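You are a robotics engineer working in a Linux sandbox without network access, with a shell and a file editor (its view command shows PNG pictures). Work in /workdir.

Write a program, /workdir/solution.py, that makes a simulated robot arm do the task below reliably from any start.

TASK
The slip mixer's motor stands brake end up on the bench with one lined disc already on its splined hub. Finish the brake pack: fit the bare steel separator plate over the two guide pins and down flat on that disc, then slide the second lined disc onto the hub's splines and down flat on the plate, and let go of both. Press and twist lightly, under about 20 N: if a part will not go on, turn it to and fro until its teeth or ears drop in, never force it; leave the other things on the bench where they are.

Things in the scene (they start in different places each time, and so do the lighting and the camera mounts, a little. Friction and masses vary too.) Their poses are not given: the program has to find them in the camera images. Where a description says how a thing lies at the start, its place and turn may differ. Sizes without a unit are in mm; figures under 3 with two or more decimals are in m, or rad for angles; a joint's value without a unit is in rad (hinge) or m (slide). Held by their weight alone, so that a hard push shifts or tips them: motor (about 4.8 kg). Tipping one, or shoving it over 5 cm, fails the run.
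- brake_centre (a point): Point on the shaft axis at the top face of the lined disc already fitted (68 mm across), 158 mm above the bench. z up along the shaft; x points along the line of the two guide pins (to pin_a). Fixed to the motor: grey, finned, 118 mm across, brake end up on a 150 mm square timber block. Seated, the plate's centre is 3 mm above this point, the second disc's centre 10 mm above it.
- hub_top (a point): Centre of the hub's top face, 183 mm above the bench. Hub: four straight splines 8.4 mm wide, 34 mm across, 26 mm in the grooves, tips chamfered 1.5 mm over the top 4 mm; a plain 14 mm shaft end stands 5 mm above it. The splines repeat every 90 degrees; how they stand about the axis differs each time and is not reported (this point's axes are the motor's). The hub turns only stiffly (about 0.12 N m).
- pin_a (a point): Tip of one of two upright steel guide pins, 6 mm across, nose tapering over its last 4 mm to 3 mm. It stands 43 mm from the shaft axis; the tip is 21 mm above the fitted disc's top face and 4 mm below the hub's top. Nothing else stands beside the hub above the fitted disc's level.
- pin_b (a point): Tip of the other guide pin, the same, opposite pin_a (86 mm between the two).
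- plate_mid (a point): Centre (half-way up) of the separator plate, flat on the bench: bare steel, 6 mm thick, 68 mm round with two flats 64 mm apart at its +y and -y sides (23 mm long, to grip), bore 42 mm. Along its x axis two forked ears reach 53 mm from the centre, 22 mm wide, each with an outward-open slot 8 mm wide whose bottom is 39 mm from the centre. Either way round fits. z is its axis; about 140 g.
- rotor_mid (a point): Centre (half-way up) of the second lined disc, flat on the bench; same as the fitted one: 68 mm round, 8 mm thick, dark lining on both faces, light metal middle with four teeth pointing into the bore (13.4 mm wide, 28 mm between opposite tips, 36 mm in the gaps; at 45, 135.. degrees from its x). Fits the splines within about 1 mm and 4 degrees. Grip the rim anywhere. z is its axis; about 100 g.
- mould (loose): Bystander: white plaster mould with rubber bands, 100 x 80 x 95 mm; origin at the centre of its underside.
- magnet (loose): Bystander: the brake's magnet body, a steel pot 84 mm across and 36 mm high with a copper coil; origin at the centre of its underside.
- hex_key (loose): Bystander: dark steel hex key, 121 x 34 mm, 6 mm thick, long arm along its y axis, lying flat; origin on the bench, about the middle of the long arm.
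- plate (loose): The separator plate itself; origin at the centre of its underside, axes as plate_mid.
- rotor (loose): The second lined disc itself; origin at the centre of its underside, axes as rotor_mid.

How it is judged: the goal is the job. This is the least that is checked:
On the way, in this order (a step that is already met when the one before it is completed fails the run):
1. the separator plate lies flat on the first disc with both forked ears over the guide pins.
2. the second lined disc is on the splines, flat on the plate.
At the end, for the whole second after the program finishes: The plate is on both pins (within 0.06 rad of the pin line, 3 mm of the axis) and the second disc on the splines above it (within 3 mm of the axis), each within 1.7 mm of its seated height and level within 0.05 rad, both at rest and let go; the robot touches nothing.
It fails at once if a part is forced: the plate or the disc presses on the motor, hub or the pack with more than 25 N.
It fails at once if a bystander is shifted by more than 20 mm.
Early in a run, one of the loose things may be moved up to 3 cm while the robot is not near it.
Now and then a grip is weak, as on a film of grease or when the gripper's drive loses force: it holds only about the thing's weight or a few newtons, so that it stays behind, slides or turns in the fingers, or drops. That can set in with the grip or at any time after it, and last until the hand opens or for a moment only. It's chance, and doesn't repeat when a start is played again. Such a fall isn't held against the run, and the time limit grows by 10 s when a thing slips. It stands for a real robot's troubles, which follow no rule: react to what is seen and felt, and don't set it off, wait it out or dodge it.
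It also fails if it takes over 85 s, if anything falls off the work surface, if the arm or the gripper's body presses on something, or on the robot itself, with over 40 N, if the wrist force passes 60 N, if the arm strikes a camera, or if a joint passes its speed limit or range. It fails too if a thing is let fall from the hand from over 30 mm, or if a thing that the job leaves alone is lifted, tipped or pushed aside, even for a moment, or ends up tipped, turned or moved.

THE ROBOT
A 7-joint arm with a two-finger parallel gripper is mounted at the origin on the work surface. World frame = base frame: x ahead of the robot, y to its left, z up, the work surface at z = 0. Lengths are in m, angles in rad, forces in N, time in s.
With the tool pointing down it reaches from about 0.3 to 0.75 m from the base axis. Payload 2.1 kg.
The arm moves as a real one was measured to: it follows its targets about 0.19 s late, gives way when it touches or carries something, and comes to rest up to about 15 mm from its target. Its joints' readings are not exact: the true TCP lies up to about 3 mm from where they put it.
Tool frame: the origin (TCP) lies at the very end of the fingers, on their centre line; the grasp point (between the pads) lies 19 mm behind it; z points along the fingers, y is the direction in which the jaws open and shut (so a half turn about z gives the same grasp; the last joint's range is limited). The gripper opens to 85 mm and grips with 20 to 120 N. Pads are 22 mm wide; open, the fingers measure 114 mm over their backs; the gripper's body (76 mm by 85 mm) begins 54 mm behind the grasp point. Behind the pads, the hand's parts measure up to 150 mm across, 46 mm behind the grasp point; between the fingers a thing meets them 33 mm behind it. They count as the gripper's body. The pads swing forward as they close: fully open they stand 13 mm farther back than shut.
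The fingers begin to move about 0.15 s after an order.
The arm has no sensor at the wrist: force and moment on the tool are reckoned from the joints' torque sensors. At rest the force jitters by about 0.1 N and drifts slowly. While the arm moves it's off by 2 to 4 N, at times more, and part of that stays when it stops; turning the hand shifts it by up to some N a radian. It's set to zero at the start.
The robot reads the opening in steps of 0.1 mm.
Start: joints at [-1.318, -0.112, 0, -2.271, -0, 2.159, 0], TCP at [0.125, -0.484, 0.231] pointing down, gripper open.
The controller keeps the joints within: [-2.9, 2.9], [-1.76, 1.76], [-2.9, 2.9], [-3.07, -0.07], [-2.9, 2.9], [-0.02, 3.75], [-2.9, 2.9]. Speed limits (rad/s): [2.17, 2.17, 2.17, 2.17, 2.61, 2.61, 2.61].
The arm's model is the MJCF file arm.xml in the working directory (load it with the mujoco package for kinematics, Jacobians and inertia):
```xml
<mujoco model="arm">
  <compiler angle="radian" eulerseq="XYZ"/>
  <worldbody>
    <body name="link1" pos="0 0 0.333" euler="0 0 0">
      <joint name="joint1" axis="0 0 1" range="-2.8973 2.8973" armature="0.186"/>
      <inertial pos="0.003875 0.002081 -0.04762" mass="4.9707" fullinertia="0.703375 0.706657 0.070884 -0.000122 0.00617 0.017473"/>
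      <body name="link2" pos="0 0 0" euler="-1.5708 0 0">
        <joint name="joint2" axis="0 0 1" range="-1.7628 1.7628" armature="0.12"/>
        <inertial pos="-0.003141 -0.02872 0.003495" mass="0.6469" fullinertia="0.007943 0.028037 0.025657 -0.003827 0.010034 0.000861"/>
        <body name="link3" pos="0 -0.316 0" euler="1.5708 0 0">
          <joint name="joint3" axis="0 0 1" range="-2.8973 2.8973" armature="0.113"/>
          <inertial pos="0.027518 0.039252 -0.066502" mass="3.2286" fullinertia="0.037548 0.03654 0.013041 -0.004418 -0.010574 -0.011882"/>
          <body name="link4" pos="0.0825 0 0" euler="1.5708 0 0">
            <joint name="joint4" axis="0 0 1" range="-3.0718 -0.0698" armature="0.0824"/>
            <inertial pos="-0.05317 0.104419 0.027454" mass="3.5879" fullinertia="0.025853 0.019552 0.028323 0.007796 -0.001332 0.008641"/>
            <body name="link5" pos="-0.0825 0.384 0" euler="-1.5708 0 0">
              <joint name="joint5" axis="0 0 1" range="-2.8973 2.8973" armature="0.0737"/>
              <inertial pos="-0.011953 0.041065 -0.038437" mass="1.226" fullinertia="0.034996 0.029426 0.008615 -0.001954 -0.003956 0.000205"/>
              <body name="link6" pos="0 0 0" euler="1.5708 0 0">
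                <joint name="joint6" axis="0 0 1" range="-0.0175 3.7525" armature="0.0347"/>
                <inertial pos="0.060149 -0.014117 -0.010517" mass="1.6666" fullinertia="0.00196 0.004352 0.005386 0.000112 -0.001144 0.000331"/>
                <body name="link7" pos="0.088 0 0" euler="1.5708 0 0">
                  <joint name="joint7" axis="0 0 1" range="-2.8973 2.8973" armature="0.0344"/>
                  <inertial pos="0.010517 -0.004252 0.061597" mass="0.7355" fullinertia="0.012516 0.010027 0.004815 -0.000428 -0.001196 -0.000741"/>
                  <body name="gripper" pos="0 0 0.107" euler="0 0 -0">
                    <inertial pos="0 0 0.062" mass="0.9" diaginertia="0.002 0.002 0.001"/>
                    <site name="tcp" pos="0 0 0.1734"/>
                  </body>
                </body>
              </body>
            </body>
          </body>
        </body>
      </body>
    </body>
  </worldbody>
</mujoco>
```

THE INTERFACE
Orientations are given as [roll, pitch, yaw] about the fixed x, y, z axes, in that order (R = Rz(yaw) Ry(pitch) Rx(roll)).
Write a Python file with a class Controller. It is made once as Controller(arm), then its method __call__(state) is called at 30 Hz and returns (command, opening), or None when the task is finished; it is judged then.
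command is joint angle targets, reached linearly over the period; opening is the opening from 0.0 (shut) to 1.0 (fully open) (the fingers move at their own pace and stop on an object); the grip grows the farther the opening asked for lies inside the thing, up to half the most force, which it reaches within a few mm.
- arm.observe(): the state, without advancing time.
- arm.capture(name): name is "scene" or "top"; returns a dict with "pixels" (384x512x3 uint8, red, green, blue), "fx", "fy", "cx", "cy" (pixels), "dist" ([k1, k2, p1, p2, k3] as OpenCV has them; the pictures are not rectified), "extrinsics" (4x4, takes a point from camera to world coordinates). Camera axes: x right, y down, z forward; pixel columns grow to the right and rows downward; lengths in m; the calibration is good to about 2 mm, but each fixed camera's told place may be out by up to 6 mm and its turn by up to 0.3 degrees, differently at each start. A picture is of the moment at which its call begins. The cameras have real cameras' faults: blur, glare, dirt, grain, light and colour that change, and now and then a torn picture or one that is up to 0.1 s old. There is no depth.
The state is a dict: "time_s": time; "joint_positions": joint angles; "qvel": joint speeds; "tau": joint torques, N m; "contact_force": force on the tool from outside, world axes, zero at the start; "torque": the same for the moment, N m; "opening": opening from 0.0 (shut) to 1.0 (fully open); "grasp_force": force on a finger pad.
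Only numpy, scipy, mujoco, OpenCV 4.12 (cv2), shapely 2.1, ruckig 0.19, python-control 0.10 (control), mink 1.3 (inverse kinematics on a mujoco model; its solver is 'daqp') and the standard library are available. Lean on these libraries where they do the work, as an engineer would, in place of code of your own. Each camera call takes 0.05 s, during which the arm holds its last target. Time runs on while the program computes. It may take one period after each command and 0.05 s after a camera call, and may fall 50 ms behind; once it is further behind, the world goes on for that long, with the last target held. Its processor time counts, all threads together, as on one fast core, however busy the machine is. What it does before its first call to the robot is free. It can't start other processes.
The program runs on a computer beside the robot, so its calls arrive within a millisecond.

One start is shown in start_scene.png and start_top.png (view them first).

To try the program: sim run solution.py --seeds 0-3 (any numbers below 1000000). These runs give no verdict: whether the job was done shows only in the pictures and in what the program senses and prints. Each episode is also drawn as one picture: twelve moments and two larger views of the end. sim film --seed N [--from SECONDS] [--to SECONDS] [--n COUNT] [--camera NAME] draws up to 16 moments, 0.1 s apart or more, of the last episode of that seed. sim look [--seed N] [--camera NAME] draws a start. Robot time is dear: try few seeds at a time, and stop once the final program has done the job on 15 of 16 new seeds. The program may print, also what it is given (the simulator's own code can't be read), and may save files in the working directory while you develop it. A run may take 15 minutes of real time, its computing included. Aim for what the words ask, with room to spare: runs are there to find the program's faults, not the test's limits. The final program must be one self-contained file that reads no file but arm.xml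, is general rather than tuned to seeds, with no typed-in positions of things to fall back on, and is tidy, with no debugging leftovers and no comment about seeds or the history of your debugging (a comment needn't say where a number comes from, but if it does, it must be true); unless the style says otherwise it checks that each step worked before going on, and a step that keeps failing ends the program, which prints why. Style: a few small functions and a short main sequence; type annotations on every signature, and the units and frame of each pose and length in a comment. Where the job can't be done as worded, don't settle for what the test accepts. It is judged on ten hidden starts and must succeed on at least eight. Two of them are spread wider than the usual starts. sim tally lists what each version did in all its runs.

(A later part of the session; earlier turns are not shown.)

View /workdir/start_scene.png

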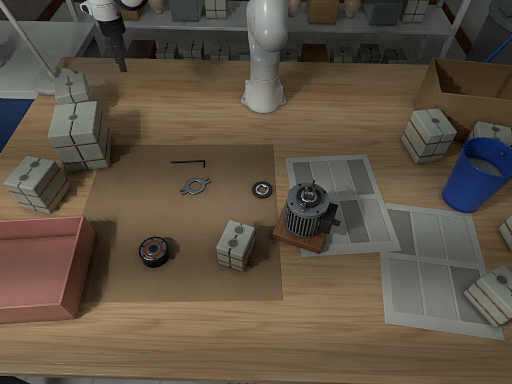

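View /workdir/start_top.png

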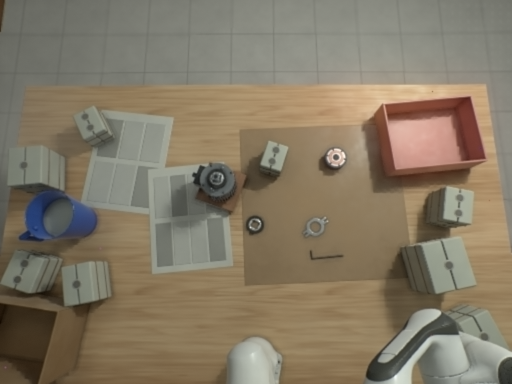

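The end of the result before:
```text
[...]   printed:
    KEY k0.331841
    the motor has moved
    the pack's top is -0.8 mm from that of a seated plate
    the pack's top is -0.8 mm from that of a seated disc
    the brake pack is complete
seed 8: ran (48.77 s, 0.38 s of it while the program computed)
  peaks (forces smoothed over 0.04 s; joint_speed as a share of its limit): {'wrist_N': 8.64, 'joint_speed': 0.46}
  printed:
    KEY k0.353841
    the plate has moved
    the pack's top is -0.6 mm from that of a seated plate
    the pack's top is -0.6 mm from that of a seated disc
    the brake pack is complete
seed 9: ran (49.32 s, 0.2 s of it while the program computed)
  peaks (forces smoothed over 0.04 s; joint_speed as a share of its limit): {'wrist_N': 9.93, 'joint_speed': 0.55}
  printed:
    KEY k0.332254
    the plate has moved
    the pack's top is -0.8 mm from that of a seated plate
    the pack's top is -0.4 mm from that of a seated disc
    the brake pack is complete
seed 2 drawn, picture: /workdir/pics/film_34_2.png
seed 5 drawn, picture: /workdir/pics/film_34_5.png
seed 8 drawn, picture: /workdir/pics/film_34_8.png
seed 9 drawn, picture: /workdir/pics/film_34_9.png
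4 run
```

```bash
cd /workdir && ls data | head -80; python - <<'P'
import pickle,glob,numpy as np
for f in sorted(glob.glob('data/r*.pics')):
    p=pickle.load(open(f,'rb'))
    d={n:np.round(c['dist'],4).tolist() for n,c in p}
    print(f,d)
for f in sorted(glob.glob('data/r*.log')):
    L=pickle.load(open(f,'rb'))
    out=[];cur=None
    for e in L:
        if 'feel_pack' in e['tag']:
            cur=min(cur or 9,e['level'])
        elif cur: out.append(round(cur*1000,1));cur=None
    print(f,out)
P
```

```text
a.png
armfit.npy
b.png
disc.png
exp1.pkl
g0.pkl
g1.pkl
g10.pkl
g11.pkl
g12.pkl
g13.pkl
g14.pkl
g15.pkl
g16.pkl
g17.pkl
g18.pkl
g19.pkl
g2.pkl
g3.pkl
g4.pkl
g5.pkl
g6.pkl
g7.pkl
g8.pkl
g9.pkl
log.txt
m.pkl
mock0.pkl
mock1.pkl
mock10.pkl
mock100.pkl
mock101.pkl
mock102.pkl
mock103.pkl
mock104.pkl
mock105.pkl
mock106.pkl
mock107.pkl
mock108.pkl
mock109.pkl
mock11.pkl
mock110.pkl
mock111.pkl
mock112.pkl
mock113.pkl
mock114.pkl
mock115.pkl
mock116.pkl
mock117.pkl
mock118.pkl
mock119.pkl
mock12.pkl
mock120.pkl
mock121.pkl
mock122.pkl
mock123.pkl
mock124.pkl
mock125.pkl
mock126.pkl
mock127.pkl
mock128.pkl
mock129.pkl
mock13.pkl
mock130.pkl
mock131.pkl
mock14.pkl
mock15.pkl
mock2.pkl
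mock20.pkl
mock21.pkl
mock22.pkl
mock23.pkl
mock24.pkl
mock25.pkl
mock26.pkl
mock27.pkl
mock28.pkl
mock29.pkl
mock3.pkl
mock30.pkl
data/r0.pics {'top': [-0.05, 0.06, 0.0, 0.0, 0.0], 'scene': [-0.0, 0.0, 0.0, 0.0, 0.0]}
data/r1.pics {'top': [-0.05, 0.06, 0.0, 0.0, 0.0], 'scene': [-0.0, 0.0, 0.0, 0.0, 0.0]}
data/r2.pics {'top': [-0.05, 0.06, 0.0, 0.0, 0.0], 'scene': [-0.0, 0.0, 0.0, 0.0, 0.0]}
data/r3.pics {'top': [-0.05, 0.06, 0.0, 0.0, 0.0], 'scene': [-0.0, 0.0, 0.0, 0.0, 0.0]}
data/r4.pics {'top': [-0.05, 0.06, 0.0, 0.0, 0.0], 'scene': [-0.0, 0.0, 0.0, 0.0, 0.0]}
data/r5.pics {'top': [-0.05, 0.06, 0.0, 0.0, 0.0], 'scene': [-0.0, 0.0, 0.0, 0.0, 0.0]}
data/r6.pics {'top': [-0.05, 0.06, 0.0, 0.0, 0.0], 'scene': [-0.0, 0.0, 0.0, 0.0, 0.0]}
data/r7.pics {'top': [-0.05, 0.06, 0.0, 0.0, 0.0], 'scene': [-0.0, 0.0, 0.0, 0.0, 0.0]}
data/r8.pics {'top': [-0.05, 0.06, 0.0, 0.0, 0.0], 'scene': [-0.0, 0.0, 0.0, 0.0, 0.0]}
data/r9.pics {'top': [-0.05, 0.06, 0.0, 0.0, 0.0], 'scene': [-0.0, 0.0, 0.0, 0.0, 0.0]}
data/r0.log [np.float64(163.5), np.float64(169.6)]
data/r1.log [np.float64(162.9), np.float64(170.5)]
data/r2.log [np.float64(163.4), np.float64(170.4)]
data/r3.log [np.float64(162.6), np.float64(170.4)]
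data/r4.log [np.float64(162.5), np.float64(170.7)]
data/r5.log [np.float64(163.1), np.float64(170.6)]
data/r6.log [np.float64(163.3), np.float64(170.6)]
data/r7.log [np.float64(163.3), np.float64(170.4)]
data/r8.log [np.float64(163.3), np.float64(170.4)]
data/r9.log [np.float64(163.2), np.float64(170.8)]
```

```bash
cd /workdir && cp solution.py dev/v7_backup.py && python - <<'P'
p='solution.py'; s=open(p).read()
def rep(a,b):
    global s
    assert s.count(a)==1,(s.count(a),a)
    s=s.replace(a,b)
rep('''FORCE_LIMIT = 18.0  # N, at which any move is broken off
SEAT_TOLERANCE = 0.003  # m, on a level felt with the hand
''','''BINDING_FORCE = 13.0  # N, at which a search stroke is broken off
FORCE_LIMIT = 18.0  # N, at which any move is broken off
HELD_TOLERANCE = 0.005  # m, on the level of a held part, which may have slid in the pads
PACK_TOLERANCE = 0.002  # m, on the level of the pack's top as the fingertips feel it
''')
rep('hand.load > 13 or','hand.load > BINDING_FORCE or')
rep('part.seat + SEAT_TOLERANCE','part.seat + HELD_TOLERANCE')
rep('excess < SEAT_TOLERANCE','excess < PACK_TOLERANCE')
rep('''        for self.opening in [*np.linspace(1.0, part.opening - 0.04, 18), *[GRIP] * 12]:
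            self.goal[:2] += give * (self.pose - self.goal)[:2]
            self.goal[2] = tips - tips_behind(max(self.opening, part.opening))
''','''        for opening in [*np.linspace(1.0, part.opening - 0.04, 18), *[GRIP] * 12]:
            self.opening = opening
            self.goal[:2] += give * (self.pose - self.goal)[:2]
            self.goal[2] = tips - tips_behind(max(opening, part.opening))
''')
rep('''        for path.synchronization in (ruckig.Synchronization.Phase, ruckig.Synchronization.No):
''','''        for synchronization in (ruckig.Synchronization.Phase, ruckig.Synchronization.No):
            path.synchronization = synchronization
''')
rep('''# The arm's own controller, as fitted to a logged run: springs and dampers at the joints
# (N m/rad, N m s/rad) and at the TCP (x, y, z, then rotations), and dry friction (N m).
''','''# A model of the arm's own controller: springs and dampers at the joints (N m/rad, N m s/rad)
# and at the TCP (N/m, N s/m along x, y, z, then the rotations), and the dry friction to offset (N m).
''')
rep('''        k1, k2, _, _, k3 = self.dist
''','''        k1, k2, _, _, k3 = self.dist  # these lenses distort only radially
''')
rep('''        self.lag = np.zeros(6)
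''','''        self.lag = np.zeros(6)  # m, then rad: how far the hand is behind the path
''')
rep('self.lag = jacobian @ error  # m, then rad','self.lag = jacobian @ error')
rep('''        self.pose = np.r_[site.xpos, np.arctan2(site.xmat[3], site.xmat[0])]
''','''        self.pose = np.r_[site.xpos, np.arctan2(site.xmat[3], site.xmat[0])]  # hand pose
''')
rep('''        self.hand, self.eyes, self.home = hand, eyes, hand.pose.copy()
''','''        self.hand, self.eyes = hand, eyes
        self.home = hand.pose.copy()  # hand pose out of the cameras' way
''')
rep('''- tips_behind(part.opening)
        if part is PLATE:''','''- tips_behind(part.opening)  # m, TCP
        if part is PLATE:''')
rep("hand.datum - tips_behind(FEEL)\n","hand.datum - tips_behind(FEEL)  # m, TCP\n")
rep('''        top = hand.level
''','''        top = hand.level  # m
''')
rep('''            away = self.motor[:2] - pose[:2]
''','''            away = self.motor[:2] - pose[:2]  # m; must exceed the motor's radius plus the hand's reach
''')
rep('''        hand, rest, sag = self.hand, self.hand.level, self.hand.sag.copy()
''','''        hand, rest, sag = self.hand, self.hand.level, self.hand.sag.copy()  # rest: m, starting level
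''')
rep('''        direction = (target - self.goal[:3]) / (np.linalg.norm(target - self.goal[:3]) + 1e-9)
        points, speeds, pushes = [], [], []
''','''        direction = (target - self.goal[:3]) / (np.linalg.norm(target - self.goal[:3]) + 1e-9)
        points, speeds, pushes = [], [], []  # m, m/s, N
''')
rep("            behind = self.lag[:3] @ direction\n","            behind = self.lag[:3] @ direction  # m\n")
rep('''        x_axis = heading(hand.goal[3])
        tcp = hand.goal[:2] - hand.model.site("tcp").pos[0] * x_axis
''','''        x_axis = heading(hand.goal[3])
        tcp = hand.goal[:2] - hand.model.site("tcp").pos[0] * x_axis  # m, (x, y)
''')
rep("        self.axis = self.motor[:2].copy()  # (x, y), refined by touch","        self.axis = self.motor[:2].copy()  # m, (x, y) of the shaft, refined by touch")
rep('''    def __call__(self, state: dict) -> tuple[Array, float] | None:
''','''    def __call__(self, state: dict) -> tuple[Array, float] | None:
        """Joint targets (rad) and opening for the next period, or None when the program ends."""
''')
open(p,'w').write(s)
P
awk 'length>120{print FILENAME": "FNR}' solution.py
python - <<'P'
import ast
t=ast.parse(open('/workdir/solution.py').read())
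for n in ast.walk(t):
    if isinstance(n,ast.FunctionDef):
        if n.returns is None or any(a.annotation is None and a.arg!='self' for a in n.args.args): print('unannotated',n.name)
names={n.id for n in ast.walk(t) if isinstance(n,ast.Name) and isinstance(n.ctx,ast.Load)}|{n.attr for n in ast.walk(t) if isinstance(n,ast.Attribute) and isinstance(n.ctx,ast.Load)}
for n in ast.walk(t):
    if isinstance(n,(ast.Import,ast.ImportFrom)):
        for a in n.names:
            if (a.asname or a.name) not in names: print('unused import',a.name)
    if isinstance(n,ast.Name) and isinstance(n.ctx,ast.Store) and n.id not in names and n.id!='_': print('unused',n.id)
    if isinstance(n,ast.FunctionDef) and n.name not in names and not n.name.startswith('__'): print('unused def',n.name)
P
export OMP_NUM_THREADS=1 OPENBLAS_NUM_THREADS=1; timeout 900 python dev/m1.py 101-103 2>&1 | tail -20
```

```text
101 True t=51.4 peak 11.1 side 5.7 cam [7. 8.] centres 2 vmax 0.60 -0.1 plate; -0.0 disc; done; 
102 True t=48.6 peak 10.5 side 6.1 cam [-4.  2.] centres 2 vmax 0.50 -0.3 plate; -0.0 disc; done; 
103 True t=53.1 peak 15.3 side 15.0 cam [-6.  0.] centres 2 vmax 0.53 -0.3 plate; -0.3 disc; done;
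```

```bash
cd /workdir && sim run solution.py --seeds 100-103 | tee data/final_a.txt
```

```text
seed 100: ran (54.95 s, 0.23 s of it while the program computed)
  peaks (forces smoothed over 0.04 s; joint_speed as a share of its limit): {'wrist_N': 10.28, 'joint_speed': 0.56}
  printed:
    the pack's top is -0.8 mm from that of a seated plate
    the pack's top is -0.7 mm from that of a seated disc
    the brake pack is complete
seed 101: ran (47.83 s, 0.24 s of it while the program computed)
  peaks (forces smoothed over 0.04 s; joint_speed as a share of its limit): {'wrist_N': 9.85, 'joint_speed': 0.47}
  printed:
    the plate has moved
    the pack's top is -0.6 mm from that of a seated plate
    the pack's top is -0.4 mm from that of a seated disc
    the brake pack is complete
seed 102: ran (51.81 s, 0.29 s of it while the program computed)
  peaks (forces smoothed over 0.04 s; joint_speed as a share of its limit): {'wrist_N': 9.02, 'joint_speed': 0.57}
  printed:
    the plate has moved
    the pack's top is -0.7 mm from that of a seated plate
    the pack's top is -0.8 mm from that of a seated disc
    the brake pack is complete
seed 103: ran (48.44 s, 0.19 s of it while the program computed)
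  peaks (forces smoothed over 0.04 s; joint_speed as a share of its limit): {'wrist_N': 10.06, 'joint_speed': 0.5}
  printed:
    the pack's top is -0.7 mm from that of a seated plate
    the pack's top is -0.6 mm from that of a seated disc
    the brake pack is complete
seed 100 drawn, picture: /workdir/pics/film_38_100.png
seed 101 drawn, picture: /workdir/pics/film_38_101.png
seed 102 drawn, picture: /workdir/pics/film_38_102.png
seed 103 drawn, picture: /workdir/pics/film_38_103.png
4 run
```

View /workdir/pics/film_38_100.png

```bash
cd /workdir && sim run solution.py --seeds 104-107 | tee data/final_b.txt; sim tally | tail -2
```

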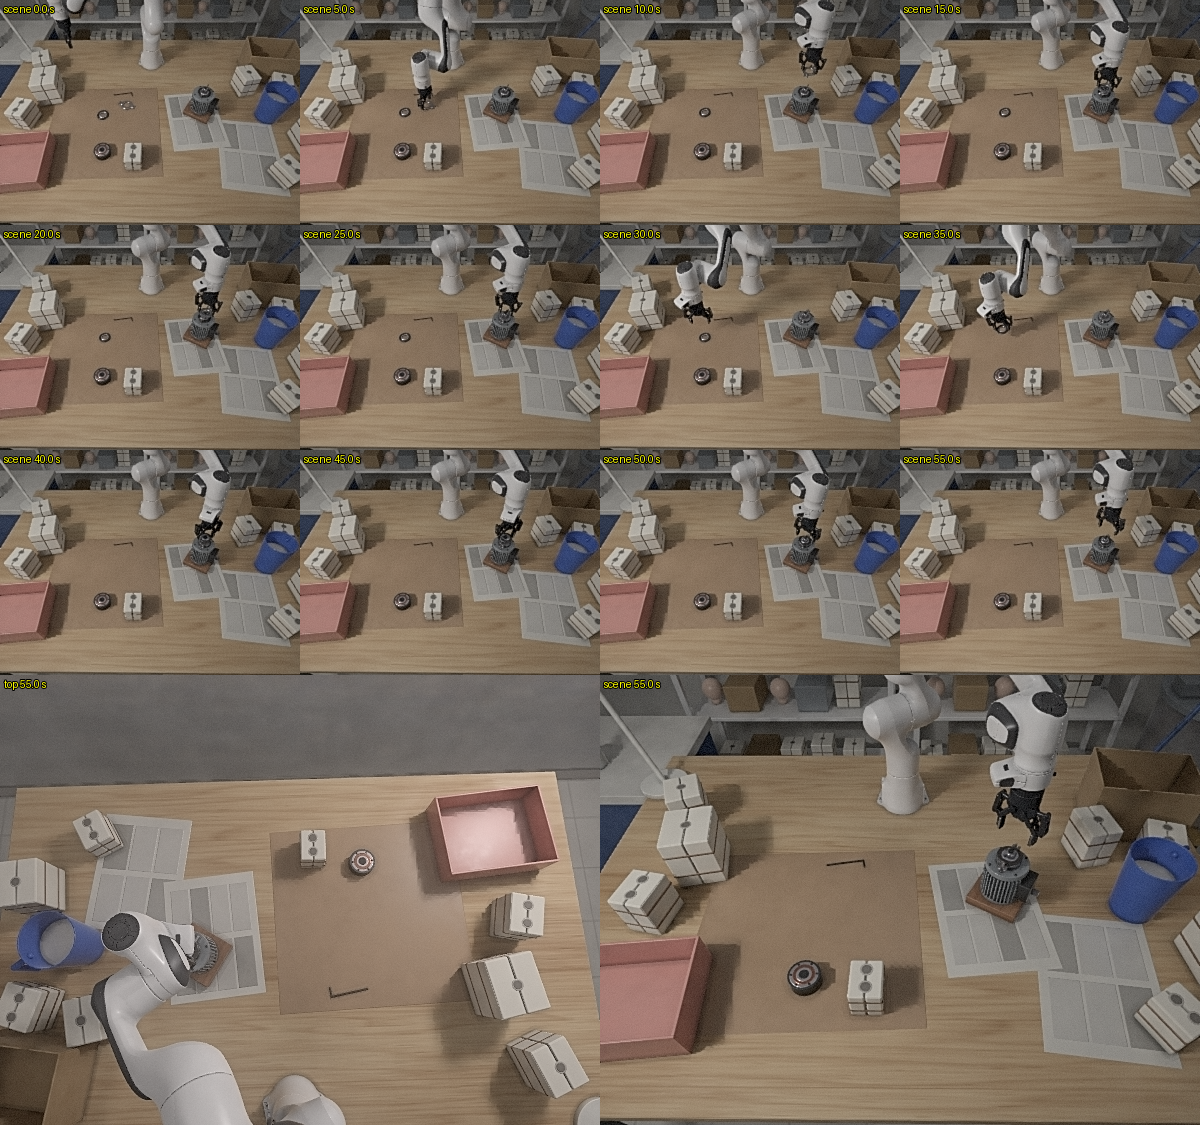

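```text
seed 104: ran (44.99 s, 0.38 s of it while the program computed)
  peaks (forces smoothed over 0.04 s; joint_speed as a share of its limit): {'wrist_N': 8.63, 'joint_speed': 0.47}
  printed:
    the motor has moved
    the pack's top is -0.6 mm from that of a seated plate
    the pack's top is -0.4 mm from that of a seated disc
    the brake pack is complete
seed 105: ran (50.9 s, 0.22 s of it while the program computed)
  peaks (forces smoothed over 0.04 s; joint_speed as a share of its limit): {'wrist_N': 8.11, 'joint_speed': 0.47}
  printed:
    the pack's top is -0.6 mm from that of a seated plate
    the pack's top is -0.5 mm from that of a seated disc
    the brake pack is complete
seed 106: ran (47.67 s, 0.25 s of it while the program computed)
  peaks (forces smoothed over 0.04 s; joint_speed as a share of its limit): {'wrist_N': 10.85, 'joint_speed': 0.59}
  printed:
    the pack's top is -0.7 mm from that of a seated plate
    the pack's top is -0.5 mm from that of a seated disc
    the brake pack is complete
seed 107: ran (55.01 s, 0.16 s of it while the program computed)
  peaks (forces smoothed over 0.04 s; joint_speed as a share of its limit): {'wrist_N': 8.26, 'joint_speed': 0.48}
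  printed:
    the pack's top is -0.8 mm from that of a seated plate
    the pack's top is -0.7 mm from that of a seated disc
    the brake pack is complete
seed 104 drawn, picture: /workdir/pics/film_42_104.png
seed 105 drawn, picture: /workdir/pics/film_42_105.png
seed 106 drawn, picture: /workdir/pics/film_42_106.png
seed 107 drawn, picture: /workdir/pics/film_42_107.png
4 run
version 7, dev/run.py: 4 runs, on seeds 2,5,8-9; peak wrist force 10 N, highest fall 0 mm, largest shift of a thing to be left alone 0 mm
version 8, solution.py as it stands: 8 runs, on seeds 100-107; peak wrist force 11 N, highest fall 0 mm, largest shift of a thing to be left alone 0 mm
```

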